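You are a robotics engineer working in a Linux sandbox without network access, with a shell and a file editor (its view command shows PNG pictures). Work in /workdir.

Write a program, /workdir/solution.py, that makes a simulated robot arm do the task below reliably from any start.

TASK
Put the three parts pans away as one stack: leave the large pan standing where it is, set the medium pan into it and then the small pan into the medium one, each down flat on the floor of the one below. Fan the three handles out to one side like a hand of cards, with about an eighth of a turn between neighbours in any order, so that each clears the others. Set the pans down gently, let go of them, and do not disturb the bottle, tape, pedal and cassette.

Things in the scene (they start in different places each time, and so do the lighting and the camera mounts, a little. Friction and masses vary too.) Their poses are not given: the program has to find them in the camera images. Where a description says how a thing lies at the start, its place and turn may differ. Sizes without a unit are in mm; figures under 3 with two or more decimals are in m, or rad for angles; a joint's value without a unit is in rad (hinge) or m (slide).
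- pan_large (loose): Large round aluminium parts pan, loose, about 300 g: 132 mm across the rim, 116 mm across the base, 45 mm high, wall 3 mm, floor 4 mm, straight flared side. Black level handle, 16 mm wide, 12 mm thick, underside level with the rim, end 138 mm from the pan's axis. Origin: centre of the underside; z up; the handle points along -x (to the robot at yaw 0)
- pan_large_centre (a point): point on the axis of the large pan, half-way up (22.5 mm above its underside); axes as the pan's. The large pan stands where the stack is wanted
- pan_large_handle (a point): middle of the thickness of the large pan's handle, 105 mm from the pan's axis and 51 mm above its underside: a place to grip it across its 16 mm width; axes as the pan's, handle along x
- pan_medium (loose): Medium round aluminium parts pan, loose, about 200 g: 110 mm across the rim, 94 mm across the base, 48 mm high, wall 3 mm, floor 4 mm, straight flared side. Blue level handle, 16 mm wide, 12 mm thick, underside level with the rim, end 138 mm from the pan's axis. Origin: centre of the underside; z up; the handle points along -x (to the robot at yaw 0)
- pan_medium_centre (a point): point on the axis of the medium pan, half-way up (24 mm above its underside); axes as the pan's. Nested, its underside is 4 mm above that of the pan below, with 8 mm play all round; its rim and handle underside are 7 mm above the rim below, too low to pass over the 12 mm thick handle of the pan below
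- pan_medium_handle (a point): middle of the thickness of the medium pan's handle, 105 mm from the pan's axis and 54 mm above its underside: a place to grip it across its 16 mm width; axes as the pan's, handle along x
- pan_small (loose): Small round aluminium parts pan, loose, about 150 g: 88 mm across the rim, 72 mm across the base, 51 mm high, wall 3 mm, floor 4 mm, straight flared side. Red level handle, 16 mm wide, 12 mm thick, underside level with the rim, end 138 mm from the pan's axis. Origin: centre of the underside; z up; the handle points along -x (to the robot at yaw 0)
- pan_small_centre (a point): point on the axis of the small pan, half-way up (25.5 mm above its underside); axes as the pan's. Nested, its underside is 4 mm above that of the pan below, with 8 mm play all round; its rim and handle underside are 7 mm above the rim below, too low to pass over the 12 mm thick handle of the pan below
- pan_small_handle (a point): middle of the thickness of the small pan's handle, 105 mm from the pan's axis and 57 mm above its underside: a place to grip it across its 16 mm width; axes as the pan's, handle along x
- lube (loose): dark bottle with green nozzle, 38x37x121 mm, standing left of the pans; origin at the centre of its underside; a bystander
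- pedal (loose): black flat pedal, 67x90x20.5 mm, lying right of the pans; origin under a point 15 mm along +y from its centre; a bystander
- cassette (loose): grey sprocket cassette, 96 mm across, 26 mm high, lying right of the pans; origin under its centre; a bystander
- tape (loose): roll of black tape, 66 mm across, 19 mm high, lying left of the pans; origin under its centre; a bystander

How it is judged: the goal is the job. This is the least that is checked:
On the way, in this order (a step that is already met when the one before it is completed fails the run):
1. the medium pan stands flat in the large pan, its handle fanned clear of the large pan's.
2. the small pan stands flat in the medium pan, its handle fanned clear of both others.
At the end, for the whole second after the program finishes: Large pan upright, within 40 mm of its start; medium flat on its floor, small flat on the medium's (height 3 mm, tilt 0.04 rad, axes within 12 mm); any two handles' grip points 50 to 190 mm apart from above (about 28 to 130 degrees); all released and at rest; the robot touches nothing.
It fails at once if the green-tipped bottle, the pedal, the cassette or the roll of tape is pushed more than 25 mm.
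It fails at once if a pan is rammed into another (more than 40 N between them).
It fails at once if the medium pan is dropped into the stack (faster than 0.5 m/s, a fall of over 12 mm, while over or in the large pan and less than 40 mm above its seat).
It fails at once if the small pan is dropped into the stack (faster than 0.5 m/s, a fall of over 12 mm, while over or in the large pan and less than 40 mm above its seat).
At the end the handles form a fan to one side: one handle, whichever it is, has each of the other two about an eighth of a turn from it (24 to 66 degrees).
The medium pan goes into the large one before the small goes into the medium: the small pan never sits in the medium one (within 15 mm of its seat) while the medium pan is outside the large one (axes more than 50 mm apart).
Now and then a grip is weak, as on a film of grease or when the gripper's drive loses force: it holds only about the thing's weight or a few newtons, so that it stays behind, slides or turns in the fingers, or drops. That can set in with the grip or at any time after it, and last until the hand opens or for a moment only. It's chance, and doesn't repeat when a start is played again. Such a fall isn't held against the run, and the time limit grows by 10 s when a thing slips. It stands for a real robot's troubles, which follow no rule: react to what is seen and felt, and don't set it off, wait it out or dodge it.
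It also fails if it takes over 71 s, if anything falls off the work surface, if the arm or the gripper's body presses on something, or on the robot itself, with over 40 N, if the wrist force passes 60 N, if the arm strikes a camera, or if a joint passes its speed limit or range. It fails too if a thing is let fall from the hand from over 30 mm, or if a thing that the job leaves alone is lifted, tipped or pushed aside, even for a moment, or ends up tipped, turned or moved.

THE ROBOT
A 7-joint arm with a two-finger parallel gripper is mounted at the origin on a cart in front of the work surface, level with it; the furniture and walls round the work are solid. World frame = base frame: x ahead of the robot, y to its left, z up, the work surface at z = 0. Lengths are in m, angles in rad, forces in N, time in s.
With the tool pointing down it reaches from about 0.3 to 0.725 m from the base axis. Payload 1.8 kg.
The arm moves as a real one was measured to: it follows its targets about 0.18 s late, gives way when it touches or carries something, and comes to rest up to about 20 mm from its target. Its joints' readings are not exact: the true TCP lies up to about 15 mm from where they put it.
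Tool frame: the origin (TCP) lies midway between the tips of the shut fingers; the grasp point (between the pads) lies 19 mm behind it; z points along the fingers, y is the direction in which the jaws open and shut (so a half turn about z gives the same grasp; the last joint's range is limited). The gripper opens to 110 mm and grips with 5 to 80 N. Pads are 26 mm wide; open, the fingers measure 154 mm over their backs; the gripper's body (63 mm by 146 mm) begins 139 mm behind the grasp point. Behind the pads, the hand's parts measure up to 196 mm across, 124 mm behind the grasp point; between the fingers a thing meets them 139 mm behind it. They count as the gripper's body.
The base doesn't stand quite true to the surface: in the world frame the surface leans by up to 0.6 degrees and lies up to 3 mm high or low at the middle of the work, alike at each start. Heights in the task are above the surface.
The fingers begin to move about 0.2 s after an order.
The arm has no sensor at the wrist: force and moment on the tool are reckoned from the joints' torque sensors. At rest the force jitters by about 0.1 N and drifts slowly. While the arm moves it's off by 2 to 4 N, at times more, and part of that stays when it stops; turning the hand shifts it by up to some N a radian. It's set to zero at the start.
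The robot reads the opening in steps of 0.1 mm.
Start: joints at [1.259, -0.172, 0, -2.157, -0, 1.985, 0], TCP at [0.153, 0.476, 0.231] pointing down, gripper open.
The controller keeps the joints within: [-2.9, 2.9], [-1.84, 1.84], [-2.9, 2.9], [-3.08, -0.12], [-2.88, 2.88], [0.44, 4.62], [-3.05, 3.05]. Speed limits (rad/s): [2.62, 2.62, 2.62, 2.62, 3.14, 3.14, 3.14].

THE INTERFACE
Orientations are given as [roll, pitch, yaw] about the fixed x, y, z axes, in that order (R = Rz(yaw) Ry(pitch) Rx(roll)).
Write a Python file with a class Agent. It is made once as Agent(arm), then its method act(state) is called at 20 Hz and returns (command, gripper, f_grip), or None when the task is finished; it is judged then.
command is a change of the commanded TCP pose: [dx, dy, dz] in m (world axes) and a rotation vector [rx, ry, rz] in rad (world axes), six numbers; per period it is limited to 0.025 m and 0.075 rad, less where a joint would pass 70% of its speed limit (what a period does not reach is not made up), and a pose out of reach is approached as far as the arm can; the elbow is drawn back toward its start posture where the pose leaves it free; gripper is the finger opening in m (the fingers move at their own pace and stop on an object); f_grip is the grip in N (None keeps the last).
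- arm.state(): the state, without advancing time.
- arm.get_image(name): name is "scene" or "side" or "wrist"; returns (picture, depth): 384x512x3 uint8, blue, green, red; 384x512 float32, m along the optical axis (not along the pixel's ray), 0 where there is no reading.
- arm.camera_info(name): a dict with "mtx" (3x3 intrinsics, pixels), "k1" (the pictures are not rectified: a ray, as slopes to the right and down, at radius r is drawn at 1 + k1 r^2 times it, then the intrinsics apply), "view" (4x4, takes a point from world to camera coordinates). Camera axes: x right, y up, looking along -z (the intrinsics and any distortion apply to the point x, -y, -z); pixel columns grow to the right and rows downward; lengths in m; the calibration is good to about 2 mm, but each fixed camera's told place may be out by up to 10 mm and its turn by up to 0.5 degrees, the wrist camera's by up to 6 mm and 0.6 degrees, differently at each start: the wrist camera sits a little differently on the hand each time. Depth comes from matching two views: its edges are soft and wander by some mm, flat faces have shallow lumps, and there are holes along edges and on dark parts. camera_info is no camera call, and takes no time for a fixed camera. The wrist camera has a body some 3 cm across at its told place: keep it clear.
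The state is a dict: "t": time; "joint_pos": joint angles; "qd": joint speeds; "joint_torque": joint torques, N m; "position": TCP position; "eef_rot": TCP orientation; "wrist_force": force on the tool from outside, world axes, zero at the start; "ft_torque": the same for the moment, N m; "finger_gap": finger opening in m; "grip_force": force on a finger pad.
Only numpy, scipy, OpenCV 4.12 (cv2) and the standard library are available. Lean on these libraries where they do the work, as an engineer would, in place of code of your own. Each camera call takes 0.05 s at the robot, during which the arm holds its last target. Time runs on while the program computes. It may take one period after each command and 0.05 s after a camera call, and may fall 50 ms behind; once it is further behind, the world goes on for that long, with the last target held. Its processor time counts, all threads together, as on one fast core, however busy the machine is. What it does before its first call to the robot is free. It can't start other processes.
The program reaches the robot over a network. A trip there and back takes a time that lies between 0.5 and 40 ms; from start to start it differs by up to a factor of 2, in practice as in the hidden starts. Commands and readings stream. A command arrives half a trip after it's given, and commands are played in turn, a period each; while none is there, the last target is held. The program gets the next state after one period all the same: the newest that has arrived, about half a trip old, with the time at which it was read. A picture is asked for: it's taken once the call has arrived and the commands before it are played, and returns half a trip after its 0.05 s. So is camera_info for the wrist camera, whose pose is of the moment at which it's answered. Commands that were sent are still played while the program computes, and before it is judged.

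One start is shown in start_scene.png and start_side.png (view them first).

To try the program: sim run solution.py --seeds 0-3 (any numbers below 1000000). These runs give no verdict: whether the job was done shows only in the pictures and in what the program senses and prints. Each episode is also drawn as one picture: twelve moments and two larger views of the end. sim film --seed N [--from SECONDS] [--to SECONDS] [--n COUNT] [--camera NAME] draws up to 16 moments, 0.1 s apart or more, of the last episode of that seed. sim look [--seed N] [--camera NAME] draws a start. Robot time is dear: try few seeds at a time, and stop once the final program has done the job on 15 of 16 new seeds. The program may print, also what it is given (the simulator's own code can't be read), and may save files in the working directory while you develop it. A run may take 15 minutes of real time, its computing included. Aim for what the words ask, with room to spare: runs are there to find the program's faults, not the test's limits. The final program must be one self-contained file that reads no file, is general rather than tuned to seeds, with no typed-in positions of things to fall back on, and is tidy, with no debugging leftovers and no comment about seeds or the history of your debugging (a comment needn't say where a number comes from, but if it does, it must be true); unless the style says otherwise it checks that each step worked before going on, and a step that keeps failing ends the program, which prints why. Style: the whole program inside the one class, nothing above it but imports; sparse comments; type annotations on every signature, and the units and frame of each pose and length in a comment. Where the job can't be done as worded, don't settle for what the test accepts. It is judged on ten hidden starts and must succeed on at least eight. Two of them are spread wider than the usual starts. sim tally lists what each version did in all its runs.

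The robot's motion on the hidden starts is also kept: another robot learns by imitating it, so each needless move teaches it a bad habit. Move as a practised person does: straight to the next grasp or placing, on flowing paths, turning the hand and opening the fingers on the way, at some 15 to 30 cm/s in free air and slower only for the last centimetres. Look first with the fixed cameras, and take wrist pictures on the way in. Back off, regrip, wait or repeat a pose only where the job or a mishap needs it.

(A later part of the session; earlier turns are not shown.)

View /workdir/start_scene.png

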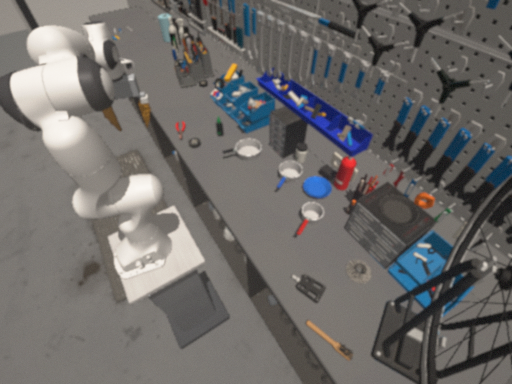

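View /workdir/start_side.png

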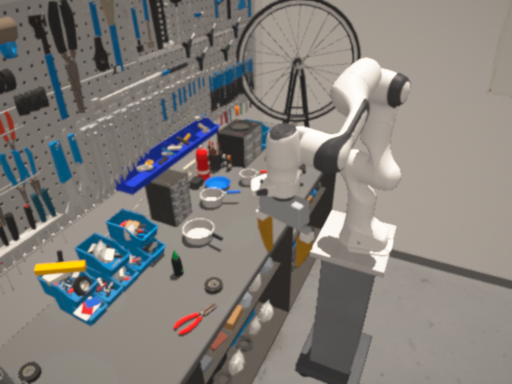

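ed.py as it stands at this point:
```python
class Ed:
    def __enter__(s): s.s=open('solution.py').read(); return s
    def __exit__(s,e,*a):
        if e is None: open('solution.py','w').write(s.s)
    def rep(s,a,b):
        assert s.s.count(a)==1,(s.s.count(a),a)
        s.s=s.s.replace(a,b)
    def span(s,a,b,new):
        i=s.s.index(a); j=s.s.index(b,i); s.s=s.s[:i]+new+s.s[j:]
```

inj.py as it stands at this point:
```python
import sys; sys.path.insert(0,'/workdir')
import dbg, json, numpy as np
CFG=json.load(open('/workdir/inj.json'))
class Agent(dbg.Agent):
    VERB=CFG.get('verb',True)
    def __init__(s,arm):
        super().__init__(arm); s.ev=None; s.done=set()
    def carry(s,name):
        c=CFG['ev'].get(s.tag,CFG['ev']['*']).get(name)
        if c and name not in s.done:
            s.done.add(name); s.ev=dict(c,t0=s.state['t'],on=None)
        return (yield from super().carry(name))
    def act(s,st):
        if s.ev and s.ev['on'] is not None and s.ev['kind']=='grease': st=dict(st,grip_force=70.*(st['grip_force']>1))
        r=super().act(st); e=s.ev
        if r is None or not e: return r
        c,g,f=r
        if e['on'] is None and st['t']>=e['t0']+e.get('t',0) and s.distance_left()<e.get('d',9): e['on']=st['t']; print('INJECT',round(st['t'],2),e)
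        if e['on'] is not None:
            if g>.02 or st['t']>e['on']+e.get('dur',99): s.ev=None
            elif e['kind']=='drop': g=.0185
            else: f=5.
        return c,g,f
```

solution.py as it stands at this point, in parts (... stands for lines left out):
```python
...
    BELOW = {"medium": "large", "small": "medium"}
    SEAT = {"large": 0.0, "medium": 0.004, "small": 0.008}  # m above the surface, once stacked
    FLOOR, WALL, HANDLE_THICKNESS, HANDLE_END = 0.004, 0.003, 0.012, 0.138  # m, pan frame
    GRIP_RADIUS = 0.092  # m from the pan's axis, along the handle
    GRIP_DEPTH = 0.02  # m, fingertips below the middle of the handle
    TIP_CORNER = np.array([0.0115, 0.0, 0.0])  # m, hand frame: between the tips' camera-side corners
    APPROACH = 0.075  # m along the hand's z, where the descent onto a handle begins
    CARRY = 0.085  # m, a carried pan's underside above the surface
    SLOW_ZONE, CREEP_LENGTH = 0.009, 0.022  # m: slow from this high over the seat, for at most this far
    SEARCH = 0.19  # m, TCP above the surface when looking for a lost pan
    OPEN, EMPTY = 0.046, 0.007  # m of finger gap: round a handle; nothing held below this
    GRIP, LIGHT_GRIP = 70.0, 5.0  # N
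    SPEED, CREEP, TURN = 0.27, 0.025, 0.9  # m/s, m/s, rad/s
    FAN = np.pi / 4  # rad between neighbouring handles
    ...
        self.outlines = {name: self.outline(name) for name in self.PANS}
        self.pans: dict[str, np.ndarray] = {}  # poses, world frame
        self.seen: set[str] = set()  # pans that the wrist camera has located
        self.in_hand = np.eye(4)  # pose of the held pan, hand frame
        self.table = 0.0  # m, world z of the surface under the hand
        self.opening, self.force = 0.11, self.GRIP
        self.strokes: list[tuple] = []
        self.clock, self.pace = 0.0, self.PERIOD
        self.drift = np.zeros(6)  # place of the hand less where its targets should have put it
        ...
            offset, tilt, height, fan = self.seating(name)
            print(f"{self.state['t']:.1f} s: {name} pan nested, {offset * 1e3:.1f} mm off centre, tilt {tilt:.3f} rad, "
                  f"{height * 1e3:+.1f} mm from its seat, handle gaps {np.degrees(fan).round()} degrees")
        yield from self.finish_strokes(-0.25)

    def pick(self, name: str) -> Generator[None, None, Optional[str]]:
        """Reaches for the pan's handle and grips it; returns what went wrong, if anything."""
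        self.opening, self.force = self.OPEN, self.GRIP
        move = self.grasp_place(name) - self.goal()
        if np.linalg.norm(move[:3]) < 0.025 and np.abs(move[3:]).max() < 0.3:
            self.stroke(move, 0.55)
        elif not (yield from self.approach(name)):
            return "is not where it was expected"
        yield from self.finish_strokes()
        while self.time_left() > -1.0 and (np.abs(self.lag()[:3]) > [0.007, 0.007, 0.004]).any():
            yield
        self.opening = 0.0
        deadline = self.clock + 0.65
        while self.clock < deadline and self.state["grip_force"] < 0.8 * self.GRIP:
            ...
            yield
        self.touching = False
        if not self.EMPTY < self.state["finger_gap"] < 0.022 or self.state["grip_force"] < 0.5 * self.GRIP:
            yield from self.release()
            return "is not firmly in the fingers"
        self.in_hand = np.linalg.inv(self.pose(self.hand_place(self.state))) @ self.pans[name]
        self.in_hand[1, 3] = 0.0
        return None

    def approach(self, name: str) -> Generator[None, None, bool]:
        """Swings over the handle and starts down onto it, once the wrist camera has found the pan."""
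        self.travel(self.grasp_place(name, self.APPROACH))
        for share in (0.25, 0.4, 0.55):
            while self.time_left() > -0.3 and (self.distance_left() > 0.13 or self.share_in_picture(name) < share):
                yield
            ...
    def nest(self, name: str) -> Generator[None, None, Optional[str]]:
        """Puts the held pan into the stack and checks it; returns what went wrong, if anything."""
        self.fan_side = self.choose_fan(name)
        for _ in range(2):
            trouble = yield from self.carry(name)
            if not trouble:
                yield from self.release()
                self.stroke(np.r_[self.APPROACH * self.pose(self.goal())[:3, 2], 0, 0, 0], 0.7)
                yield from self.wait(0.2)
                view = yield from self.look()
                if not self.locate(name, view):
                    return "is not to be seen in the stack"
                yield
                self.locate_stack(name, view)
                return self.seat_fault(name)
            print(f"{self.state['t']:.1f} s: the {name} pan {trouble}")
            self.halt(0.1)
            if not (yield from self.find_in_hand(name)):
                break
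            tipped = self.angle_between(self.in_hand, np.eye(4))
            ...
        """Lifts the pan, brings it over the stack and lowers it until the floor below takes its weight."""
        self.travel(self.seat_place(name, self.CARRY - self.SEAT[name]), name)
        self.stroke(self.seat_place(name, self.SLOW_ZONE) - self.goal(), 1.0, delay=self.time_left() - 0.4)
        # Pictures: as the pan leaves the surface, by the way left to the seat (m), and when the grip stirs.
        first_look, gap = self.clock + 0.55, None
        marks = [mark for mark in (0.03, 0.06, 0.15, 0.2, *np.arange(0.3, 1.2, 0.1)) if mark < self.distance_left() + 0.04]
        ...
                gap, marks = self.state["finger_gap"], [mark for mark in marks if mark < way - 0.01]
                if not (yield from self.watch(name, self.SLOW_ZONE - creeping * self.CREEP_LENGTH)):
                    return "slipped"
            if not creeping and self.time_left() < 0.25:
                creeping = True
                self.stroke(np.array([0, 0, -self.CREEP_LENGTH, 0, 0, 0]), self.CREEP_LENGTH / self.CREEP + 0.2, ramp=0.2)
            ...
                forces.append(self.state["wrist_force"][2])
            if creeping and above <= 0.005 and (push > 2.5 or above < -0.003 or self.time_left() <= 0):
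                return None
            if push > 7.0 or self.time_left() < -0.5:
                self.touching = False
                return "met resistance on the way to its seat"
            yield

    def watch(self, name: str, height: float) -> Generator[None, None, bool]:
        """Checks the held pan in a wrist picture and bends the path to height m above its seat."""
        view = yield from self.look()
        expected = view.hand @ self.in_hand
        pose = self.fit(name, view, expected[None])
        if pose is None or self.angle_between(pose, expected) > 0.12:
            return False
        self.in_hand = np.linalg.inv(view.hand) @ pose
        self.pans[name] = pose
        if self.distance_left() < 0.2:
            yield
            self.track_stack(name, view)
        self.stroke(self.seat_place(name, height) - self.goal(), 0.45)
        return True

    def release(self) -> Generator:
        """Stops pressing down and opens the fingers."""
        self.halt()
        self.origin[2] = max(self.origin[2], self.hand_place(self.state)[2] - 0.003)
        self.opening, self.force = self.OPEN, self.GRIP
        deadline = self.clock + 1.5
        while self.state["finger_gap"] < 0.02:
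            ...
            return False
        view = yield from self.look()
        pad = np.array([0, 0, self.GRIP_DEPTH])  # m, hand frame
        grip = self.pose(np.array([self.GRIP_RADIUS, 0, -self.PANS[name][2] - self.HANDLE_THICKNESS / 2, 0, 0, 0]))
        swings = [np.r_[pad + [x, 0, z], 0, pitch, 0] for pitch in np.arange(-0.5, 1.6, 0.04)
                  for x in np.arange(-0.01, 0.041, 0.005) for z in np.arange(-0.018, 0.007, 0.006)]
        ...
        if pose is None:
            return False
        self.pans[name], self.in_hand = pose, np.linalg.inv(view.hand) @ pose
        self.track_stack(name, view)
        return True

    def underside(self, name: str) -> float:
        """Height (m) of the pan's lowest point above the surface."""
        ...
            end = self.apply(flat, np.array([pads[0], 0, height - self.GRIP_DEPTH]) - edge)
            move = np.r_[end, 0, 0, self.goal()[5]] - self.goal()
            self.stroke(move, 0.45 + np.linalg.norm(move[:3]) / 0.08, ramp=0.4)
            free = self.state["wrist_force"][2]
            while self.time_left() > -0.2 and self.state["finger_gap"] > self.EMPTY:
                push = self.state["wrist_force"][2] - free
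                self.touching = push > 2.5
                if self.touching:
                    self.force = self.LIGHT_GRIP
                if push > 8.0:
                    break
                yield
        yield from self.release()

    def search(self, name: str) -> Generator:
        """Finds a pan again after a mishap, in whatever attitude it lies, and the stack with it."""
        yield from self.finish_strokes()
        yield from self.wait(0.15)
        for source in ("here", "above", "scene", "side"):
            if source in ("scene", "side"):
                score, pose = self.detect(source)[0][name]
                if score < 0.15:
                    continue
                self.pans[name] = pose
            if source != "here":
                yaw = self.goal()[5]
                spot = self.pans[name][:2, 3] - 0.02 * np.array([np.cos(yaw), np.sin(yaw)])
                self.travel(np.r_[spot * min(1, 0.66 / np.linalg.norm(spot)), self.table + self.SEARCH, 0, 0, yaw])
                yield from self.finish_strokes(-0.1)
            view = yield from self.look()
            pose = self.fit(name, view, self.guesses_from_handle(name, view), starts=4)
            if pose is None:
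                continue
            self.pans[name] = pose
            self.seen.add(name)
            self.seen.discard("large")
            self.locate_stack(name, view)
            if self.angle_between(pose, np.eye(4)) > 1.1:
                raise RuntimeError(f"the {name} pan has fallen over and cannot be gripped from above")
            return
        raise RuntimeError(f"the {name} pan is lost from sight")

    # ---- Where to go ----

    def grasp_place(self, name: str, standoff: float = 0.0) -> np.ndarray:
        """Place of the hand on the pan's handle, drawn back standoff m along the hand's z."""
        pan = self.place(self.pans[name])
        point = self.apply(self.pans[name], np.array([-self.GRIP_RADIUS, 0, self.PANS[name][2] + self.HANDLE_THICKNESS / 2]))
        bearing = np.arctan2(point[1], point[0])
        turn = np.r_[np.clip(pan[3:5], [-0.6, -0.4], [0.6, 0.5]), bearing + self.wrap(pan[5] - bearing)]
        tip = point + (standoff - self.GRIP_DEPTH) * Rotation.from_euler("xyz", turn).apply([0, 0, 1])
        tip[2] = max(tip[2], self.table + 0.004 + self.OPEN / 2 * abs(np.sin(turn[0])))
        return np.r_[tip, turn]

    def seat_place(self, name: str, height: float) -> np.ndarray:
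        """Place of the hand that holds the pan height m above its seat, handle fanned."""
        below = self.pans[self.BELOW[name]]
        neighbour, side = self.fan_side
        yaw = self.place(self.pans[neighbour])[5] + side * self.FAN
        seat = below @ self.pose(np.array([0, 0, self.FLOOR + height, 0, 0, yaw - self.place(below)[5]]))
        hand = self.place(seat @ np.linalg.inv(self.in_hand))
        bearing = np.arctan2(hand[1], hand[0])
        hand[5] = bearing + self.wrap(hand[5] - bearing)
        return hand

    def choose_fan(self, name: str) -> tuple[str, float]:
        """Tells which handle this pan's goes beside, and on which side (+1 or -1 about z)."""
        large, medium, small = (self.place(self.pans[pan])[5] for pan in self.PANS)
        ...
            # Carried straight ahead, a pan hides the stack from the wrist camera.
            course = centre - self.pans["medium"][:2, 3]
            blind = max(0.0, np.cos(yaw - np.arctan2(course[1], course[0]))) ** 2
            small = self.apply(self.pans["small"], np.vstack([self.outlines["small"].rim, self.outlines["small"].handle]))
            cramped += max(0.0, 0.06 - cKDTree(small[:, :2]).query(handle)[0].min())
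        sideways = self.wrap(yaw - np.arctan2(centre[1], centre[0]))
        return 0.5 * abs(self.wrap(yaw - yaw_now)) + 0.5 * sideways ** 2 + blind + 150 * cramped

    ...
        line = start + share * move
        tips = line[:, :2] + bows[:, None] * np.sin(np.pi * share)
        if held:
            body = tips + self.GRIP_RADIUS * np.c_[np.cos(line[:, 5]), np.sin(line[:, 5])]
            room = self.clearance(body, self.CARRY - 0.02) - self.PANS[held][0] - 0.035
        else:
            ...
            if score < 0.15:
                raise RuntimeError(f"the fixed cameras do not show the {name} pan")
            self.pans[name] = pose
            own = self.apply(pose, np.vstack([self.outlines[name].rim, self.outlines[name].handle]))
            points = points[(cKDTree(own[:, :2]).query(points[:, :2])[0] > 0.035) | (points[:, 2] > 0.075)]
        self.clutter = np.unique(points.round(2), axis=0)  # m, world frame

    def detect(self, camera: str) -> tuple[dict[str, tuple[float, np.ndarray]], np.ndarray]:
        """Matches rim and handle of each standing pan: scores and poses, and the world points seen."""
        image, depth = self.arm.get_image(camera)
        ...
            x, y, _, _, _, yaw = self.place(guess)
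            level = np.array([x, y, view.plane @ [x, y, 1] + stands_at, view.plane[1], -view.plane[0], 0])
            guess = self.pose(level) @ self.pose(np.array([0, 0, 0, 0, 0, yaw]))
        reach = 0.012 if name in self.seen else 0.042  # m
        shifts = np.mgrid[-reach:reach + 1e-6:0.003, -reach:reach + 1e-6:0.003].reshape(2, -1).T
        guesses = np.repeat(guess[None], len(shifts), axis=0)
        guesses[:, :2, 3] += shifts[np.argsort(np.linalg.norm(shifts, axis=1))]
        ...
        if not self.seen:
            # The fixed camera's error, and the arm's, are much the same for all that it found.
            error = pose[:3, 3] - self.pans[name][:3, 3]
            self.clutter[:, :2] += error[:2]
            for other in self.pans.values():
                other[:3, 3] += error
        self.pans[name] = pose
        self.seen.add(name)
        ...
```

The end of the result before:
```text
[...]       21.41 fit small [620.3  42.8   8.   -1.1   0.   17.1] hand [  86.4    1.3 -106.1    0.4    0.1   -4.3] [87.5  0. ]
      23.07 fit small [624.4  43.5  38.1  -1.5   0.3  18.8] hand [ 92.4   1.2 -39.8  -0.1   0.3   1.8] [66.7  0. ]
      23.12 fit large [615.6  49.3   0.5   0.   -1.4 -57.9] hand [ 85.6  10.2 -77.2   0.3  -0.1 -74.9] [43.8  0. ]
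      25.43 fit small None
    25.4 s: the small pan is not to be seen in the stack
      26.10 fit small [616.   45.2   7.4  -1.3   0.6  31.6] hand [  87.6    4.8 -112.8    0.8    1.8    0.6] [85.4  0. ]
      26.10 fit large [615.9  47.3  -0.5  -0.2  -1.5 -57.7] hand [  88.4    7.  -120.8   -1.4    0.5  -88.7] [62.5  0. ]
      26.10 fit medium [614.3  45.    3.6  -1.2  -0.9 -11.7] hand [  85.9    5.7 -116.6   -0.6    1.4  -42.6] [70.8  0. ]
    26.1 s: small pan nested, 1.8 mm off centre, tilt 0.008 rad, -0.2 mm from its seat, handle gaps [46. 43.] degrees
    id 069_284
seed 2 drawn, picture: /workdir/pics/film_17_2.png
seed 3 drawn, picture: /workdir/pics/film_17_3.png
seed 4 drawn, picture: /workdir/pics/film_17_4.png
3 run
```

```bash
cd /workdir; python3 - <<'E'
from ed import *
with Ed() as e:
    e.rep('''    GRIP_RADIUS = 0.092  # m from the pan's axis, along the handle
''','''    GRIP_RADIUS, OUTER_GRIP_RADIUS = 0.092, 0.115  # m from the pan's axis, along the handle
''')
    e.rep('''    OPEN, EMPTY = 0.046, 0.007  # m of finger gap: round a handle; nothing held below this
''','''    OPEN, NARROW, EMPTY = 0.046, 0.032, 0.007  # m of finger gap: round a handle; in a tight spot; nothing held
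''')
    e.rep('''        self.in_hand = np.eye(4)  # pose of the held pan, hand frame
''','''        self.in_hand = np.eye(4)  # pose of the held pan, hand frame
        self.grip_radius = self.GRIP_RADIUS
        self.undisturbed = True
''')
    e.rep('''        yield from self.finish_strokes(-0.25)

''','''        for _ in range(2):
            if self.stack_shift() > 0.028:
                yield from self.slide_stack_back()
        yield from self.finish_strokes(-0.25)
        print(f"{self.state['t']:.1f} s: done, the large pan {self.stack_shift() * 1e3:.0f} mm from its start")

''')
    e.rep('''        self.opening, self.force = self.OPEN, self.GRIP
        move = self.grasp_place(name) - self.goal()
''','''        self.choose_grip(name)
        move = self.grasp_place(name) - self.goal()
''')
    e.rep('''        yield from self.finish_strokes()
        while self.time_left() > -1.0 and (np.abs(self.lag()[:3]) > [0.007, 0.007, 0.004]).any():
            yield
''','''        free = self.state["wrist_force"][2]
        while self.time_left() > 0 or (self.time_left() > -1.0 and (np.abs(self.lag()[:3]) > [0.007, 0.007, 0.004]).any()):
            if self.state["wrist_force"][2] - free > 8.0:
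                self.halt(0.3)
                self.withdraw()
                return "has something in the way of the fingers"
            yield
''')
    e.rep('''                yield from self.release()
                self.stroke(np.r_[self.APPROACH * self.pose(self.goal())[:3, 2], 0, 0, 0], 0.7)
                yield from self.wait(0.2)
                view = yield from self.look()
                if not self.locate(name, view):
                    return "is not to be seen in the stack"
                yield
                self.locate_stack(name, view)
                return self.seat_fault(name)
''','''                self.pans[name] = self.pose(self.hand_place(self.state)) @ self.in_hand
                return (yield from self.let_go_and_check(name))
''')
    e.rep('''            self.halt(0.1)
            if not''','''            self.undisturbed = False
            self.halt(0.15)
            if not''')
    e.span("        # Pictures: as the pan leaves","            if not creeping and self.time_left()",'''        # Pictures: as the pan leaves the surface, on the way in, and whenever the finger gap stirs.
        first, end = self.clock + 0.5, self.clock + self.time_left()
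        looks = [end - ahead for ahead in (0.08, 0.32, 0.9, 1.12, *np.arange(1.4, 6, 0.35)) if end - ahead > first + 0.2]
        looks.append(first)
        gap = None
        forces = deque([self.state["wrist_force"][2]], maxlen=8)
        creeping = False
        while True:
            if self.state["finger_gap"] < self.EMPTY or self.state["grip_force"] < 0.4 * self.GRIP:
                if self.touching:
                    return None
                return "is slipping"
            stirred = gap is not None and abs(self.state["finger_gap"] - gap) > 0.001
            if (looks and self.clock >= looks[-1]) or (stirred and not self.touching):
                slack = 0.14 if gap is None else 0.05  # rad; a pan sags a little as it is lifted
                gap, looks = self.state["finger_gap"], [time for time in looks if time > self.clock + 0.1]
                if not (yield from self.watch(name, self.SLOW_ZONE - creeping * self.CREEP_LENGTH, slack)):
                    return "is slipping"
            above = self.hand_place(self.state)[2] - self.seat_place(name, 0.0)[2]
''')
    e.rep("if push > 7.0 or self.time_left() < -0.5:","if push > (7.0 if self.clock > end - 0.8 else 12.0) or self.time_left() < -0.5:")
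    e.rep("def watch(self, name: str, height: float)","def watch(self, name: str, height: float, slack: float)")
    e.rep('"""Checks the held pan in a wrist picture and bends the path to height m above its seat."""','"""Checks that the held pan has tipped by less than slack; bends the path to height m above its seat."""')
    e.rep("expected) > 0.12","expected) > slack")
    e.rep('''            self.track_stack(name, view)
        self.stroke(''','''            self.track_stack(name, view)
            if self.undisturbed and name == "medium":
                self.home = self.pans["large"][:2, 3].copy()
        self.stroke(''')
    e.rep('''    def release(self) -> Generator:''','''    def let_go_and_check(self, top: str) -> Generator[None, None, Optional[str]]:
        """Lets go, and looks at the stack as the hand leaves; returns what is wrong with it, if anything."""
        yield from self.release()
        self.withdraw()
        yield from self.wait(0.2)
        view = yield from self.look()
        if not self.locate(top, view):
            return "is not to be seen in the stack"
        yield
        self.locate_stack(top, view)
        return self.seat_fault(top)

    def withdraw(self) -> None:
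        self.stroke(np.r_[self.APPROACH * self.pose(self.goal())[:3, 2], 0, 0, 0], 0.7)

    def release(self) -> Generator:''')
    e.rep("np.array([self.GRIP_RADIUS, 0, -self.PANS","np.array([self.grip_radius, 0, -self.PANS")
    e.rep("np.array([-self.GRIP_RADIUS, 0, self.PANS","np.array([-self.grip_radius, 0, self.PANS")
    e.rep("body = tips + self.GRIP_RADIUS","body = tips + self.grip_radius")
    e.span("    def search(","    # ---- Where to go",'''    def search(self, name: str) -> Generator:
        """Finds a pan again after a mishap, in whatever attitude it lies, and the stack if it is near."""
        self.undisturbed = False
        yield from self.finish_strokes()
        yield from self.wait(0.15)
        for source in ("here", "above", "scene", "side"):
            if source in ("scene", "side"):
                score, pose = self.detect(source)[0][name]
                if score < 0.15:
                    continue
                self.pans[name] = pose
            view = yield from (self.look() if source == "here" else self.look_from_above(name))
            pose = self.fit(name, view, self.guesses_from_handle(name, view), starts=4)
            if pose is not None:
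                break
        else:
            raise RuntimeError(f"the {name} pan is lost from sight")
        if self.angle_between(pose, np.eye(4)) > 1.1:
            raise RuntimeError(f"the {name} pan has fallen over and cannot be gripped from above")
        self.pans[name] = pose
        self.seen.add(name)
        if np.linalg.norm(pose[:2, 3] - self.pans["large"][:2, 3]) < 0.2:
            self.seen.discard("large")
            self.locate_stack(name, view)
            if "large" not in self.seen:
                self.locate_stack(name, (yield from self.look_from_above("large")))

    def look_from_above(self, name: str) -> Generator[None, None, SimpleNamespace]:
        yaw = self.goal()[5]
        spot = self.pans[name][:2, 3] - 0.02 * np.array([np.cos(yaw), np.sin(yaw)])  # m, world frame
        self.travel(np.r_[spot * min(1, 0.66 / np.linalg.norm(spot)), self.table + self.SEARCH, 0, 0, yaw])
        yield from self.finish_strokes(-0.1)
        return (yield from self.look())

    def stack_shift(self) -> float:
        return float(np.linalg.norm(self.pans["large"][:2, 3] - self.home))

    def slide_stack_back(self) -> Generator:
        """Draws a stack that was shoved in a mishap back to its place, by the large pan's handle."""
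        trouble = yield from self.pick("large")
        if not trouble:
            start = self.hand_place(self.state)
            self.touching = True
            self.stroke(np.r_[self.home - self.pans["large"][:2, 3], 0, 0, 0, 0], 1.0)
            yield from self.finish_strokes(-0.3)
            for pose in self.pans.values():
                pose[:2, 3] += (self.hand_place(self.state) - start)[:2]
            trouble = yield from self.let_go_and_check("small")
        if trouble:
            raise RuntimeError(f"in sliding the stack back, a pan {trouble}")

''')
    e.rep('''    def grasp_place(''','''    def choose_grip(self, name: str) -> None:
        """Where another pan is close to the handle, opens less and grips further out if that is freer."""
        others = np.vstack([self.silhouette(other) for other in self.PANS if other != name])
        spots = self.apply(self.pans[name], np.array([[-radius, 0, self.PANS[name][2]]
                                                      for radius in (self.GRIP_RADIUS, self.OUTER_GRIP_RADIUS)]))
        inner, outer = cKDTree(others).query(spots[:, :2])[0]
        tight = inner < 0.05 and outer > inner and self.angle_between(self.pans[name], np.eye(4)) < 0.2
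        tight &= not self.undisturbed and name != "large"
        self.grip_radius = self.OUTER_GRIP_RADIUS if tight else self.GRIP_RADIUS
        self.opening = self.NARROW if tight else self.OPEN

    def silhouette(self, name: str) -> np.ndarray:
        """World xy points (m) round the pan's rim and along its handle."""
        return self.apply(self.pans[name], np.vstack([self.outlines[name].rim, self.outlines[name].handle]))[:, :2]

    def grasp_place(''')
    e.rep('''        spots = self.apply(self.pans[name], np.array([[-radius, 0, self.PANS[name][2]]
                                                      for radius in (self.GRIP_RADIUS, self.OUTER_GRIP_RADIUS)]))
        inner, outer = cKDTree(others).query(spots[:, :2])[0]
        tight = inner < 0.05 and outer > inner and self.angle_between(self.pans[name], np.eye(4)) < 0.2
        tight &= not self.undisturbed and name != "large"
        self.grip_radius = self.OUTER_GRIP_RADIUS if tight else self.GRIP_RADIUS
''','''        spots = np.array([[-radius, 0, self.PANS[name][2]] for radius in (self.GRIP_RADIUS, self.OUTER_GRIP_RADIUS)])
        inner, outer = cKDTree(others).query(self.apply(self.pans[name], spots)[:, :2])[0]
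        tight = inner < 0.048
        self.grip_radius = self.OUTER_GRIP_RADIUS if tight and outer > inner else self.GRIP_RADIUS
''')
    e.rep('''        others = np.vstack([self.silhouette(other) for other in self.PANS if other != name])
''','''        others = np.vstack([self.silhouette(other) for other in self.PANS if other != name])
        others = others[np.linalg.norm(others - self.pans[name][:2, 3], axis=1) > self.GRIP_RADIUS - 0.015]
''')
    e.rep('''            small = self.apply(self.pans["small"], np.vstack([self.outlines["small"].rim, self.outlines["small"].handle]))
            cramped += max(0.0, 0.06 - cKDTree(small[:, :2]).query(handle)[0].min())
''','''            cramped += max(0.0, 0.06 - cKDTree(self.silhouette("small")).query(handle)[0].min())
''')
    e.rep('''            own = self.apply(pose, np.vstack([self.outlines[name].rim, self.outlines[name].handle]))
            points = points[(cKDTree(own[:, :2]).query''','''            points = points[(cKDTree(self.silhouette(name)).query''')
    e.rep('''        self.clutter = np.unique(points.round(2), axis=0)  # m, world frame
''','''        self.clutter = np.unique(points.round(2), axis=0)  # m, world frame
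        self.home = self.pans["large"][:2, 3].copy()  # m, world xy
''')
    e.rep('''            self.clutter[:, :2] += error[:2]
''','''            self.clutter[:, :2] += error[:2]
            self.home += error[:2]
''')
    e.rep("        reach = 0.012 if name in self.seen else 0.042  # m\n","        reach = 0.012 if name in self.seen else 0.042 if self.undisturbed else 0.075  # m\n")
    e.rep("        self.opening, self.force = self.OPEN, self.GRIP\n        deadline","        self.opening, self.force = self.OPEN, self.GRIP\n        deadline")
E
cat > inj.json <<'E'
{"verb":true,"ev":{"*":{"medium":{"kind":"grease","d":0.2},"small":{"kind":"grease","d":0.04}},
"307_029":{"medium":{"kind":"drop","t":1.1,"dur":0.4},"small":{"kind":"grease","d":0.15}},
"069_284":{"medium":{"kind":"drop","d":0.12,"dur":0.4},"small":{"kind":"drop","d":0.16,"dur":0.4}}}}
E
sim run inj.py --seeds 3-5 | cut -c1-130
```

```text
seed 3: ran (38.53 s, 0.59 s of it while the program computed)
  peaks (forces smoothed over 0.04 s; joint_speed as a share of its limit): {'wrist_N': 6.01, 'joint_speed': 0.42}
  printed:
    {'large': array([584., 307.,  10.]), 'medium': array([ 611., -224.,  -40.]), 'small': array([590., -29.,   0.])}
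      3.40 fit medium [ 622.7 -233.5    2.9   -0.6   -1.2  -39.4] hand [ 167.7  -39.4 -117.6   -0.5   -1.4   -8.6] [22.9  0. ]
      3.86 fit medium [ 620.2 -234.1    2.3   -0.7   -1.1  -39.8] hand [101.6   5.3 -98.4   0.5  -0.5  -0.6] [62.5  0. ]
      5.38 fit medium [ 621.4 -224.6   41.8    0.3    0.1  -37.2] hand [ 87.5   1.2 -32.5   0.1   0.5   2.2] [64.6  0. ]
      5.79 fit medium [ 623.5 -163.4   88.3    0.8    0.1  -37.2] hand [ 87.6   1.3 -32.6   0.2   0.5   2.2] [66.7  0. ]
    INJECT 5.84 {'kind': 'drop', 't': 1.1, 'dur': 0.4, 't0': 4.7083, 'on': 5.8417}
      6.15 fit medium [611.9 -56.   77.   -0.2   4.2 -38.5] hand [ 84.2   0.5 -39.    0.1   4.    1.1] [64.6  0. ]
    6.2 s: the medium pan is slipping
      6.42 fit medium [616.5 -41.7  53.1  -0.2  -1.5 -36.3] hand [112.1 -21.2 -72.3  -0.2  -1.    2.9] [54.2  0. ]
      6.42 fit large [604.  308.   -4.1  -1.1  -0.8  10. ] hand [-119.2  241.9 -127.3   -0.7   -0.5   49.2] [27.1  0. ]
    6.8 s: the medium pan has to be gripped anew
      7.10 fit medium [614.  -36.3  52.7  -0.4  -1.3 -34.2] hand [ 84.2  16.  -71.4   0.2  -0.8   6. ] [72.9  0. ]
      7.27 fit medium [614.1 -36.5  52.7  -0.3  -1.4 -34.4] hand [ 84.6  15.7 -71.3   0.2  -0.9   5.6] [72.9  0. ]
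      8.23 fit medium [614.3 -37.7  52.7  -0.4  -1.3 -34.7] hand [  89.6   -1.4 -106.4   -0.8    0.5    0.9] [75.  0.]
      9.80 fit medium [615.2 -35.4  56.    0.1  -0.9 -33.1] hand [ 89.8   0.3 -36.6   0.3   0.6   1.5] [64.6  0. ]
      10.32 fit medium [610.2  42.8  78.7   0.4  -1.4 -34.1] hand [ 90.    0.3 -36.5   0.3   0.6   1.5] [66.7  0. ]
      10.68 fit medium [589.3 150.5  65.4   0.5  12.3 -34.5] hand [ 74.8   0.2 -58.    0.6  14.6   1.6] [70.8  0. ]
    10.7 s: the medium pan is slipping
      10.95 fit medium [587.9 198.6  58.    0.4  12.7 -34.5] hand [ 74.9   0.8 -58.2   0.9  14.6   1.7] [68.8  0. ]
      10.95 fit large [607.  313.    1.4  -0.7  -1.4  10. ] hand [  21.1  104.9 -112.3    0.9   -0.4   46.1] [81.2  0. ]
      11.64 fit medium [609.9 160.   72.   -1.3   3.5 -34.6] hand [ 75.5   0.6 -58.1   0.7  14.1   1.6] [68.8  0. ]
      11.69 fit large [605.2 316.2   1.9  -0.4  -1.4  10. ] hand [ -30.8  126.2 -105.7    8.4    4.7   46.2] [91.7  0. ]
      12.05 fit medium [597.9 167.5  86.2  -0.1  -0.9 -34.4] hand [ 75.    0.7 -58.2   0.8  14.5   1.7] [70.8  0. ]
      12.10 fit large [604.9 318.3   2.6  -0.3  -1.4  10. ] hand [ -27.1  127.4 -115.9   11.2    8.9   46.8] [95.8  0. ]
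      12.37 fit medium [597.2 218.4  93.6   1.9  -1.3 -34.5] hand [ 75.1   0.7 -58.2   0.7  14.4   1.7] [70.8  0. ]
      12.42 fit large [605.7 319.6   2.9  -0.2  -1.5  10. ] hand [  -0.9   84.7 -133.8   10.1   10.6   47.1] [72.9  0. ]
      12.58 fit medium [593.2 281.3  92.8   2.3  -1.  -34.2] hand [ 74.8   0.8 -58.5   0.8  14.6   1.7] [68.8  0. ]
      12.63 fit large [607.7 319.9   3.3  -0.1  -1.6  10.3] hand [  40.    37.6 -143.    10.    10.5   47.2] [47.9  0. ]
      13.14 fit medium [599.6 310.6  44.7  -0.4  -1.  -35.2] hand [ 75.    0.5 -58.5   0.7  14.6   1.7] [70.8  0. ]
      13.19 fit large [606.6 320.6   4.1   0.1  -1.7   8. ] hand [ 63.8  13.1 -97.4  11.6   9.   45.5] [39.6  0. ]
      13.41 fit medium [603.3 314.4  18.8  -0.1  -1.  -35.1] hand [ 74.7   0.6 -58.6   0.7  14.7   1.8] [68.8  0. ]
      13.46 fit large [605.5 320.9   3.1   0.1  -1.6   8. ] hand [ 68.4   7.3 -73.1  11.5   9.2  45.5] [47.9  0. ]
      14.62 fit medium [610.1 318.7   6.7   1.3  -0.9 -39.1] hand [ 75.5  -1.2 -60.2  -0.2  15.6  -0.3] [70.8  0. ]
      14.68 fit large [604.7 321.1   2.6   0.2  -1.6   8. ] hand [ 69.   -2.8 -62.5  11.4  10.6  47.8] [64.6  0. ]
    14.7 s: medium pan nested, 5.9 mm off centre, tilt 0.001 rad, -0.1 mm from its seat, handle gaps [47.] degrees
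      16.33 fit small [603.2 -30.4   2.7  -0.8  -0.9   1.5] hand [  93.4  -88.2 -119.7   -0.6    4.    12.4] [75.  0.]
      16.85 fit small [600.9 -34.9   0.2  -1.1  -0.4   2.4] hand [  92.3   -4.5 -113.7   -1.1    1.2    2.6] [81.2  0. ]
      18.42 fit small [602.1 -28.9  27.6  -0.4   0.6   4.7] hand [ 87.8   1.3 -39.5   0.    1.7   2.1] [66.7  0. ]
      18.73 fit small [605.9   8.8  86.1  -0.1  -1.1   9.6] hand [ 88.    1.4 -39.2   0.2   1.6   2.1] [68.8  0. ]
      19.05 fit small [599.4 108.3  88.1  -0.5  -1.2  21.9] hand [ 87.9   1.6 -39.6   0.2   1.6   2.1] [66.7  0. ]
      19.10 fit large [604.5 309.7  -3.2  -1.1  -0.7   8. ] hand [ 156.2  190.4 -132.3   -1.1    2.3  -11.8] [18.8  0. ]
    INJECT 19.1 {'kind': 'grease', 'd': 0.15, 't0': 17.8, 'on': 19.1}
      19.27 fit small [595.1 174.8  79.   -0.4   5.9  30.5] hand [ 78.9   0.6 -51.6   0.8   9.4   0.9] [70.8  0. ]
    19.3 s: the small pan is slipping
      19.53 fit small [567.7 203.8  43.    0.1  33.   37.8] hand [ 38.4   1.3 -80.5   1.4  36.1   1.7] [93.8  0. ]
      19.53 fit large [605.1 309.3  -1.   -1.   -0.8   8.8] hand [ 129.2   63.9 -128.5   -1.6    2.5  -28.2] [22.9  0. ]
    21.8 s: the small pan has to be gripped anew
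      22.11 fit small [563.6 194.9   0.1  -0.9  -0.1  32.1] hand [ 90.7  -2.8 -34.8  -0.9  -0.3  -0.9] [64.6  0. ]
      22.11 fit large None
      22.11 fit medium None
      24.39 fit large [608.1 308.1  -0.4  -1.1  -1.1   8.8] hand [  24.8  -11.6 -182.6   -1.9   -1.9  -24.1] [91.7  0. ]
      24.39 fit medium [613.2 305.5   3.9   0.1  -1.6 -40.2] hand [  27.7  -16.4 -178.2    0.2   -2.6  -73.1] [97.9  0. ]
      25.26 fit small [567.8 190.    0.5  -1.5  -0.6  31.6] hand [  -3.   -39.9 -150.4   -0.8   -1.7    0.2] [83.3  0. ]
      25.73 fit small [565.4 192.7  -0.1  -1.   -0.1  31.9] hand [  84.2    2.8 -111.5    0.2    0.2    0.6] [93.8  0. ]
    27.0 s: the small pan is slipping
      27.29 fit small [570.  193.    0.9  -0.9   1.   33.1] hand [ 92.4   0.8 -41.4   0.6   1.5   1. ] [64.6  0. ]
      27.29 fit large None
    28.4 s: the small pan has to be gripped anew
      28.67 fit small [570.1 192.8   0.1  -1.1  -0.2  31.5] hand [ 95.5  -1.6 -29.4  -1.1  -0.5  -0.4] [58.3  0. ]
      28.67 fit large None
      28.67 fit medium None
      30.94 fit large [607.9 308.   -0.4  -1.1  -1.1   8.8] hand [  25.2   -6.3 -182.4   -1.4   -1.7  -23.3] [91.7  0. ]
      30.94 fit medium [612.9 305.4   3.7   0.1  -1.5 -40.3] hand [  28.1  -11.1 -178.2    0.4   -2.2  -72.4] [97.9  0. ]
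      31.81 fit small [574.  188.5   0.5  -0.9  -0.5  30.7] hand [   0.9  -40.1 -149.9   -0.    -1.5    0.2] [85.4  0. ]
      32.27 fit small [572.3 190.5  -0.1  -1.1  -0.3  31.3] hand [  86.1    2.6 -111.3   -0.    -0.     0.6] [97.9  0. ]
      33.93 fit small [580.7 197.7  32.3  -1.    2.   33.4] hand [ 92.8   1.4 -42.1   0.1   2.3   1.7] [62.5  0. ]
      33.98 fit large [603.  311.7  -2.7  -0.9  -0.8   9.2] hand [171.6  87.3 -75.7   0.1  -0.1 -22.6] [16.7  0. ]
      34.20 fit small [590.1 225.5  81.9  -1.4   0.6  39.1] hand [ 93.2   1.5 -41.7   0.3   1.9   1.7] [62.5  0. ]
      34.25 fit large [604.7 310.7  -1.5  -1.   -0.8   9. ] hand [ 154.5   62.7 -124.9   -0.2    1.2  -28.4] [16.7  0. ]
      34.42 fit small [595.6 270.1  88.   -1.9   0.1  47.6] hand [ 93.1   1.4 -42.    0.2   2.    1.7] [62.5  0. ]
      34.47 fit large None
      34.98 fit small [601.6 306.2  41.8  -0.9   1.6  54. ] hand [ 92.8   1.3 -42.1   0.1   2.2   1.8] [62.5  0. ]
      35.03 fit large [604.7 311.6  -0.4  -1.   -0.9   8.3] hand [ 98.5   2.9 -84.3  -0.7   0.2 -43.9] [45.8  0. ]
      35.25 fit small [607.4 308.9  18.3  -0.9   1.3  54. ] hand [ 92.7   1.4 -42.2   0.1   2.3   1.7] [62.5  0. ]
      35.30 fit large [603.8 312.4  -0.1  -0.9  -0.9   8.3] hand [ 92.9   6.7 -60.5  -0.9   0.5 -44. ] [45.8  0. ]
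      36.57 fit small [611.5 311.2   8.   -1.1  -0.1  52.7] hand [ 95.4   1.6 -39.6   0.5   2.4   0.8] [60.4  0. ]
      36.62 fit large [603.1 313.4  -0.   -0.8  -0.9   8.4] hand [ 91.6   9.8 -47.3  -1.4   2.  -43.6] [45.8  0. ]
      36.62 fit medium [608.6 311.4   4.1   0.1  -1.2 -38.6] hand [ 93.6   4.2 -43.4  -2.4   0.3 -90.5] [58.3  0. ]
    36.6 s: small pan nested, 3.0 mm off centre, tilt 0.003 rad, -0.1 mm from its seat, handle gaps [47. 44.] degrees
    37.2 s: done, the large pan 18 mm from its start
    id 307_029
seed 4: ran (18.79 s, 0.43 s of it while the program computed)
  peaks (forces smoothed over 0.04 s; joint_speed as a share of its limit): {'wrist_N': 4.37, 'joint_speed': 0.38}
  printed:
    {'large': array([581.,  70., -44.]), 'medium': array([623., 256., -40.]), 'small': array([ 596., -284.,  -22.])}
      2.63 fit medium [651.3 255.3   3.9   0.5  -1.4 -36.7] hand [ 180.5   -8.  -126.4    0.6   -1.1  -14.4] [12.5  0. ]
      3.10 fit medium [649.9 253.4   2.7   0.6  -1.3 -37.2] hand [ 103.    10.8 -103.7    0.4   -0.2   -0.4] [62.5  0. ]
      4.62 fit medium [650.4 261.4  43.4   0.8   0.3 -35.6] hand [ 88.5  -0.2 -33.3  -0.1   0.4   1.5] [64.6  0. ]
      5.08 fit medium [650.1 195.3  85.4  -0.5   1.  -24.1] hand [ 88.4  -0.1 -33.3  -0.    0.5   1.4] [62.5  0. ]
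      5.13 fit large [609.5  64.9   3.9   0.3  -1.6 -44.8] hand [ 108.8 -134.7 -115.8    0.9   -1.9  -19.3] [14.6  0. ]
    INJECT 5.23 {'kind': 'drop', 'd': 0.12, 'dur': 0.4, 't0': 3.95, 'on': 5.2333}
      5.35 fit medium [636.6 137.7  83.9  -0.9   1.5 -14.4] hand [ 88.4  -0.3 -33.3  -0.2   0.4   1. ] [64.6  0. ]
      5.40 fit large [607.2  64.1   2.7   0.1  -1.5 -44.5] hand [  81.1  -78.  -115.7    1.2   -2.1  -29.1] [45.8  0. ]
      5.57 fit medium [621.1  93.6  76.1  -0.7   5.9  -7.5] hand [ 83.2  -1.4 -46.2  -0.5   6.    0.2] [66.7  0. ]
    5.6 s: the medium pan is slipping
      5.83 fit medium None
    6.3 s: the medium pan has to be gripped anew
      6.55 fit medium [610.3  61.8   5.8  -0.4  -1.2 -30. ] hand [  88.3  -27.3 -121.    -0.9    0.1  -25.2] [77.1  0. ]
      6.55 fit large [606.1  64.7   1.9  -0.1  -1.4 -44.5] hand [  83.8  -24.8 -124.8   -0.9   -0.3  -39.7] [68.8  0. ]
      6.74 fit medium [610.2  61.7   5.9  -0.1  -1.1 -30.4] hand [  89.2  -25.9 -118.8   -0.5    0.   -25.4] [77.1  0. ]
      7.70 fit medium [611.3  63.4   6.7   0.   -1.6 -30.6] hand [ 109.3   -3.1 -106.7    0.5   -0.5   -2.2] [60.4  0. ]
      9.17 fit medium [608.3  67.8  27.1  -0.2   0.3 -29.7] hand [110.1   1.3 -37.    0.4   1.5   0.9] [50.  0.]
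      9.22 fit large [607.4  69.7   2.7   0.4  -1.2 -49.8] hand [107.7   2.7 -61.3   0.5   0.1 -19.3] [39.6  0. ]
      9.63 fit medium [615.4  69.   84.   -0.2  -0.5 -20. ] hand [110.5   1.2 -36.8   0.4   1.2   0.8] [50.  0.]
      9.68 fit large [608.1  66.7   2.3   0.2  -1.4 -49.4] hand [ 102.1   -2.7 -118.3   -0.1    0.4  -28.6] [16.7  0. ]
      9.84 fit medium [608.2  68.6  81.6  -1.    0.  -13.7] hand [110.3   1.2 -36.7   0.3   1.4   0.8] [50.  0.]
      9.89 fit large None
      10.46 fit medium [601.8  65.5  48.9  -0.5  -1.3  -4.9] hand [110.3   1.3 -36.8   0.4   1.4   0.8] [50.  0.]
      10.51 fit large [605.8  68.6   2.1   0.1  -1.2 -49.4] hand [111.6   5.5 -83.7  -1.1   1.3 -43.6] [20.8  0. ]
      10.68 fit medium [600.6  65.4  24.   -0.8  -1.2  -4.6] hand [110.4   1.3 -36.8   0.4   1.1   0.8] [50.  0.]
      10.72 fit large [605.3  69.6   2.1   0.2  -1.2 -49.3] hand [113.9   6.5 -58.8  -0.5   1.3 -43.8] [25.  0.]
      11.94 fit medium [606.4  68.4   5.8  -0.7  -0.9  -4.8] hand [108.9   0.4 -38.    0.4   1.8   0.2] [50.  0.]
      11.99 fit large [605.7  70.6   1.8   0.2  -1.1 -48.9] hand [107.8   2.6 -41.9  -0.9   1.6 -43.9] [47.9  0. ]
    12.0 s: medium pan nested, 2.3 mm off centre, tilt 0.001 rad, -0.0 mm from its seat, handle gaps [44.] degrees
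      13.36 fit small [ 612.5 -297.1    4.2   -1.3   -0.8  -21. ] hand [ 133.5 -113.9 -116.    -1.     0.1   -4.4] [33.3  0. ]
      13.88 fit small [ 608.7 -297.6    1.4   -1.3   -0.3  -19.9] hand [  97.    -3.8 -105.4   -0.2   -0.5    1.1] [75.  0.]
      15.39 fit small [ 612.3 -291.4   30.3   -0.8   -0.4  -17.1] hand [ 89.4   2.  -36.5  -0.1   0.2   2.4] [66.7  0. ]
      15.81 fit small [ 621.7 -234.    88.8   -0.6   -0.7   -8.4] hand [ 89.4   2.1 -36.4   0.    0.3   2.4] [66.7  0. ]
      16.12 fit small [ 621.7 -128.8   81.5   -0.3    0.5    6.2] hand [ 89.5   2.  -36.4  -0.1   0.2   2.3] [68.8  0. ]
    INJECT 16.06 {'kind': 'drop', 'd': 0.16, 'dur': 0.4, 't0': 14.775, 'on': 16.0583}
      16.18 fit large [601.3  60.4  -5.2  -0.8  -1.4 -48.9] hand [  82.4  192.6 -122.2   -0.3   -1.4  -52.8] [39.6  0. ]
      16.44 fit small [611.  -32.1  80.5  -0.2   4.   21.4] hand [ 86.    1.7 -42.8   0.1   3.7   1.6] [68.8  0. ]
    16.4 s: the small pan is slipping
      16.71 fit small None
    17.1 s: the small pan has to be gripped anew
      17.37 fit small [ 411.7   83.4   45.6 -179.8    1.2  133.1] hand [ -51.9  175.8  -76.1 -179.7   -0.1  109. ] [89.6  0. ]
    Giving up: the small pan has fallen over and cannot be gripped from above
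    id 069_284
seed 5: ran (25.37 s, 0.48 s of it while the program computed)
  peaks (forces smoothed over 0.04 s; joint_speed as a share of its limit): {'wrist_N': 5.94, 'joint_speed': 0.43}
  printed:
    {'large': array([ 482., -254.,   -8.]), 'medium': array([656.,  28., -20.]), 'small': array([542., 259., -34.])}
      2.74 fit medium [671.2  22.9   2.7  -0.7  -1.4 -19.8] hand [ 173.2  -61.2 -126.    -0.5   -1.2  -12.1] [16.7  0. ]
      3.21 fit medium [669.9  22.6   0.8  -0.8  -1.3 -19.6] hand [ 101.7    6.6 -102.2    0.1   -0.3   -0.5] [62.5  0. ]
      4.72 fit medium [669.2  27.8  41.1   0.1   0.3 -17.6] hand [ 87.7   1.  -32.4   0.1   0.7   2.1] [62.5  0. ]
      5.04 fit medium [664.7  -2.2  89.    0.5  -0.1 -11.6] hand [ 87.9   0.8 -32.2  -0.1   0.7   2.2] [60.4  0. ]
      5.41 fit medium [618.9 -76.9  81.7   0.2   1.6   0.2] hand [ 87.7   0.9 -32.4   0.    0.6   2.2] [62.5  0. ]
    INJECT 5.61 {'kind': 'grease', 'd': 0.2, 't0': 4.0583, 'on': 5.6083}
      5.73 fit medium [ 574.8 -139.5   78.9    1.2    6.9   11. ] hand [ 81.2  -0.2 -42.5   0.3   7.    0.9] [64.6  0. ]
    5.7 s: the medium pan is slipping
      6.00 fit medium [ 498.  -199.6   40.7   -8.5   47.4   16.2] hand [ 20.  -11.3 -82.2  -9.7  48.4   0.8] [95.8  0. ]
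      6.00 fit large [ 466.1 -291.     0.4   -1.7   -0.7  -15.5] hand [ -34.4  -92.3 -120.4   -2.8   -0.2  -30. ] [41.7  0. ]
    8.8 s: the medium pan has to be gripped anew
      9.03 fit medium [ 488.5 -197.2   -1.1   -1.6    0.3   13.4] hand [ 93.2   0.6 -29.1  -1.5   0.2   1.1] [60.4  0. ]
      9.03 fit large [ 455.2 -314.     5.2   -1.9   -1.8  -17.3] hand [  35.7 -106.5  -23.1   -1.7   -1.8  -29.6] [29.2  0. ]
      10.83 fit medium [ 483.1 -196.9   27.4   -1.5    1.9   14.2] hand [111.8  -0.1 -37.4   0.1   1.6   0.4] [47.9  0. ]
      10.88 fit large [ 455.4 -316.2    5.3   -1.7   -1.7  -17.3] hand [  56.4 -108.6  -63.    -0.    -1.1  -31.2] [39.6  0. ]
      11.20 fit medium [ 478.2 -227.9   93.8   -3.7   -0.5   18.5] hand [112.1  -0.2 -37.    0.1   1.3   0.3] [47.9  0. ]
      11.25 fit large [ 453.3 -319.7    0.9   -1.6   -0.6  -17.3] hand [  56.8  -73.3 -133.2    0.4    3.   -35.5] [58.3  0. ]
      11.47 fit medium [ 449.5 -286.    93.7   -3.7   -0.4   24.4] hand [112.2  -0.2 -37.1   0.1   1.1   0.3] [45.8  0. ]
      11.53 fit large [ 451.  -320.9   -1.5   -1.7   -0.3  -15.8] hand [  96.8  -26.3 -133.7    0.2    3.2  -39.8] [31.2  0. ]
      12.04 fit medium [ 442.1 -311.2   40.3   -0.     1.7   28.7] hand [112.1  -0.1 -37.2   0.3   1.3   0.2] [47.9  0. ]
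      12.09 fit large [ 447.5 -319.    -2.3   -1.8   -0.2  -16.3] hand [113.4  -9.3 -79.9  -1.2  -0.3 -44.8] [20.8  0. ]
      12.31 fit medium [ 443.6 -316.3   12.1   -0.4    2.1   29.3] hand [111.8  -0.3 -37.2   0.    1.5   0.3] [47.9  0. ]
      12.36 fit large [ 451.1 -316.6   -2.    -1.7   -0.2  -15.1] hand [118.4  -4.1 -51.3  -1.   -0.4 -44. ] [18.8  0. ]
      13.57 fit medium [ 454.5 -317.8    2.    -1.3    0.9   29.4] hand [112.1  -0.2 -35.8   0.3   1.6  -0.3] [45.8  0. ]
      13.62 fit large [ 451.6 -315.8   -2.2   -1.7   -0.2  -15. ] hand [110.5   3.1 -39.9  -1.1   1.4 -44.7] [45.8  0. ]
    13.6 s: medium pan nested, 3.6 mm off centre, tilt 0.003 rad, +0.1 mm from its seat, handle gaps [44.] degrees
      16.29 fit small [561.  259.2  -0.5  -0.2  -1.5 -29.8] hand [  74.7   99.7 -117.6   -0.8   -1.4   -5.7] [97.9  0. ]
      16.81 fit small [562.1 261.6   0.7   0.4  -1.6 -30.8] hand [ 102.5   10.1 -102.9    0.4   -1.4   -0.7] [62.5  0. ]
      18.33 fit small [561.  259.   33.2   0.2  -1.6 -31.7] hand [ 89.4  -1.1 -34.5   0.3   0.2   0.3] [62.5  0. ]
      18.90 fit small [552.4 159.5  80.7  -1.6  -1.1 -35.9] hand [ 89.3  -1.  -34.4   0.3   0.3   0.4] [64.6  0. ]
      19.27 fit small [529.5  49.   83.4  -2.4  -0.5 -41.2] hand [ 89.2  -1.1 -34.4   0.2   0.5   0.4] [64.6  0. ]
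      19.63 fit small [506.7 -49.7  84.5  -0.8  -0.6 -46.7] hand [ 89.4  -1.1 -34.4   0.3   0.2   0.2] [62.5  0. ]
      19.95 fit small [ 488.6 -135.4   83.2   -0.6   -0.7  -51. ] hand [ 89.3  -1.2 -34.4   0.1   0.4   0.4] [62.5  0. ]
      20.00 fit large None
      20.27 fit small [ 467.1 -220.5   83.5   -0.3   -0.9  -55.2] hand [ 89.2  -1.1 -34.4   0.1   0.5   0.4] [64.6  0. ]
      20.32 fit large None
      20.49 fit small [ 453.3 -272.7   86.    -0.    -1.3  -58. ] hand [ 89.3  -1.2 -34.4   0.1   0.4   0.3] [62.5  0. ]
    INJECT 20.43 {'kind': 'grease', 'd': 0.04, 't0': 17.7083, 'on': 20.425}
      20.54 fit large None
      20.71 fit small [ 435.1 -289.4   59.1   -4.4   16.1  -59.7] hand [ 68.   -5.7 -58.   -4.   18.1   0.3] [64.6  6.2]
    20.7 s: the small pan is slipping
      20.98 fit small [ 443.2 -302.2   46.    -4.3   13.2  -59.3] hand [ 72.5  -3.9 -56.6  -3.2  15.6   0.9] [72.9  0. ]
      20.98 fit large [ 455.1 -314.9    1.8   -1.5   -0.7  -15.2] hand [  87.7    0.8 -101.4    0.9    0.2   44.8] [50.  0.]
    22.9 s: the small pan has to be gripped anew
      23.20 fit small [ 449.5 -308.9    9.6   -0.4   -1.1  -60.7] hand [ 98.4   0.8 -19.8  -0.3  -1.2  -0.5] [56.2  0. ]
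      23.20 fit large [ 456.2 -314.4    1.9   -1.3   -0.7  -17.1] hand [106.6   4.  -27.4  -1.3  -0.8  43.1] [18.8  0. ]
      23.20 fit medium [ 449.7 -302.9    5.8   -1.4    0.5   30.1] hand [ 93.3   4.  -23.6  -1.5   0.4  90.3] [56.2  0. ]
    23.2 s: small pan nested, 6.1 mm off centre, tilt 0.005 rad, -0.4 mm from its seat, handle gaps [44. 47.] degrees
      23.41 fit large None
      23.53 fit large None
      24.00 fit large None
    Giving up: in sliding the stack back, a pan is not where it was expected
    id 254_259
seed 3 drawn, picture: /workdir/pics/film_20_3.png
seed 4 drawn, picture: /workdir/pics/film_20_4.png
seed 5 drawn, picture: /workdir/pics/film_20_5.png
3 run
```

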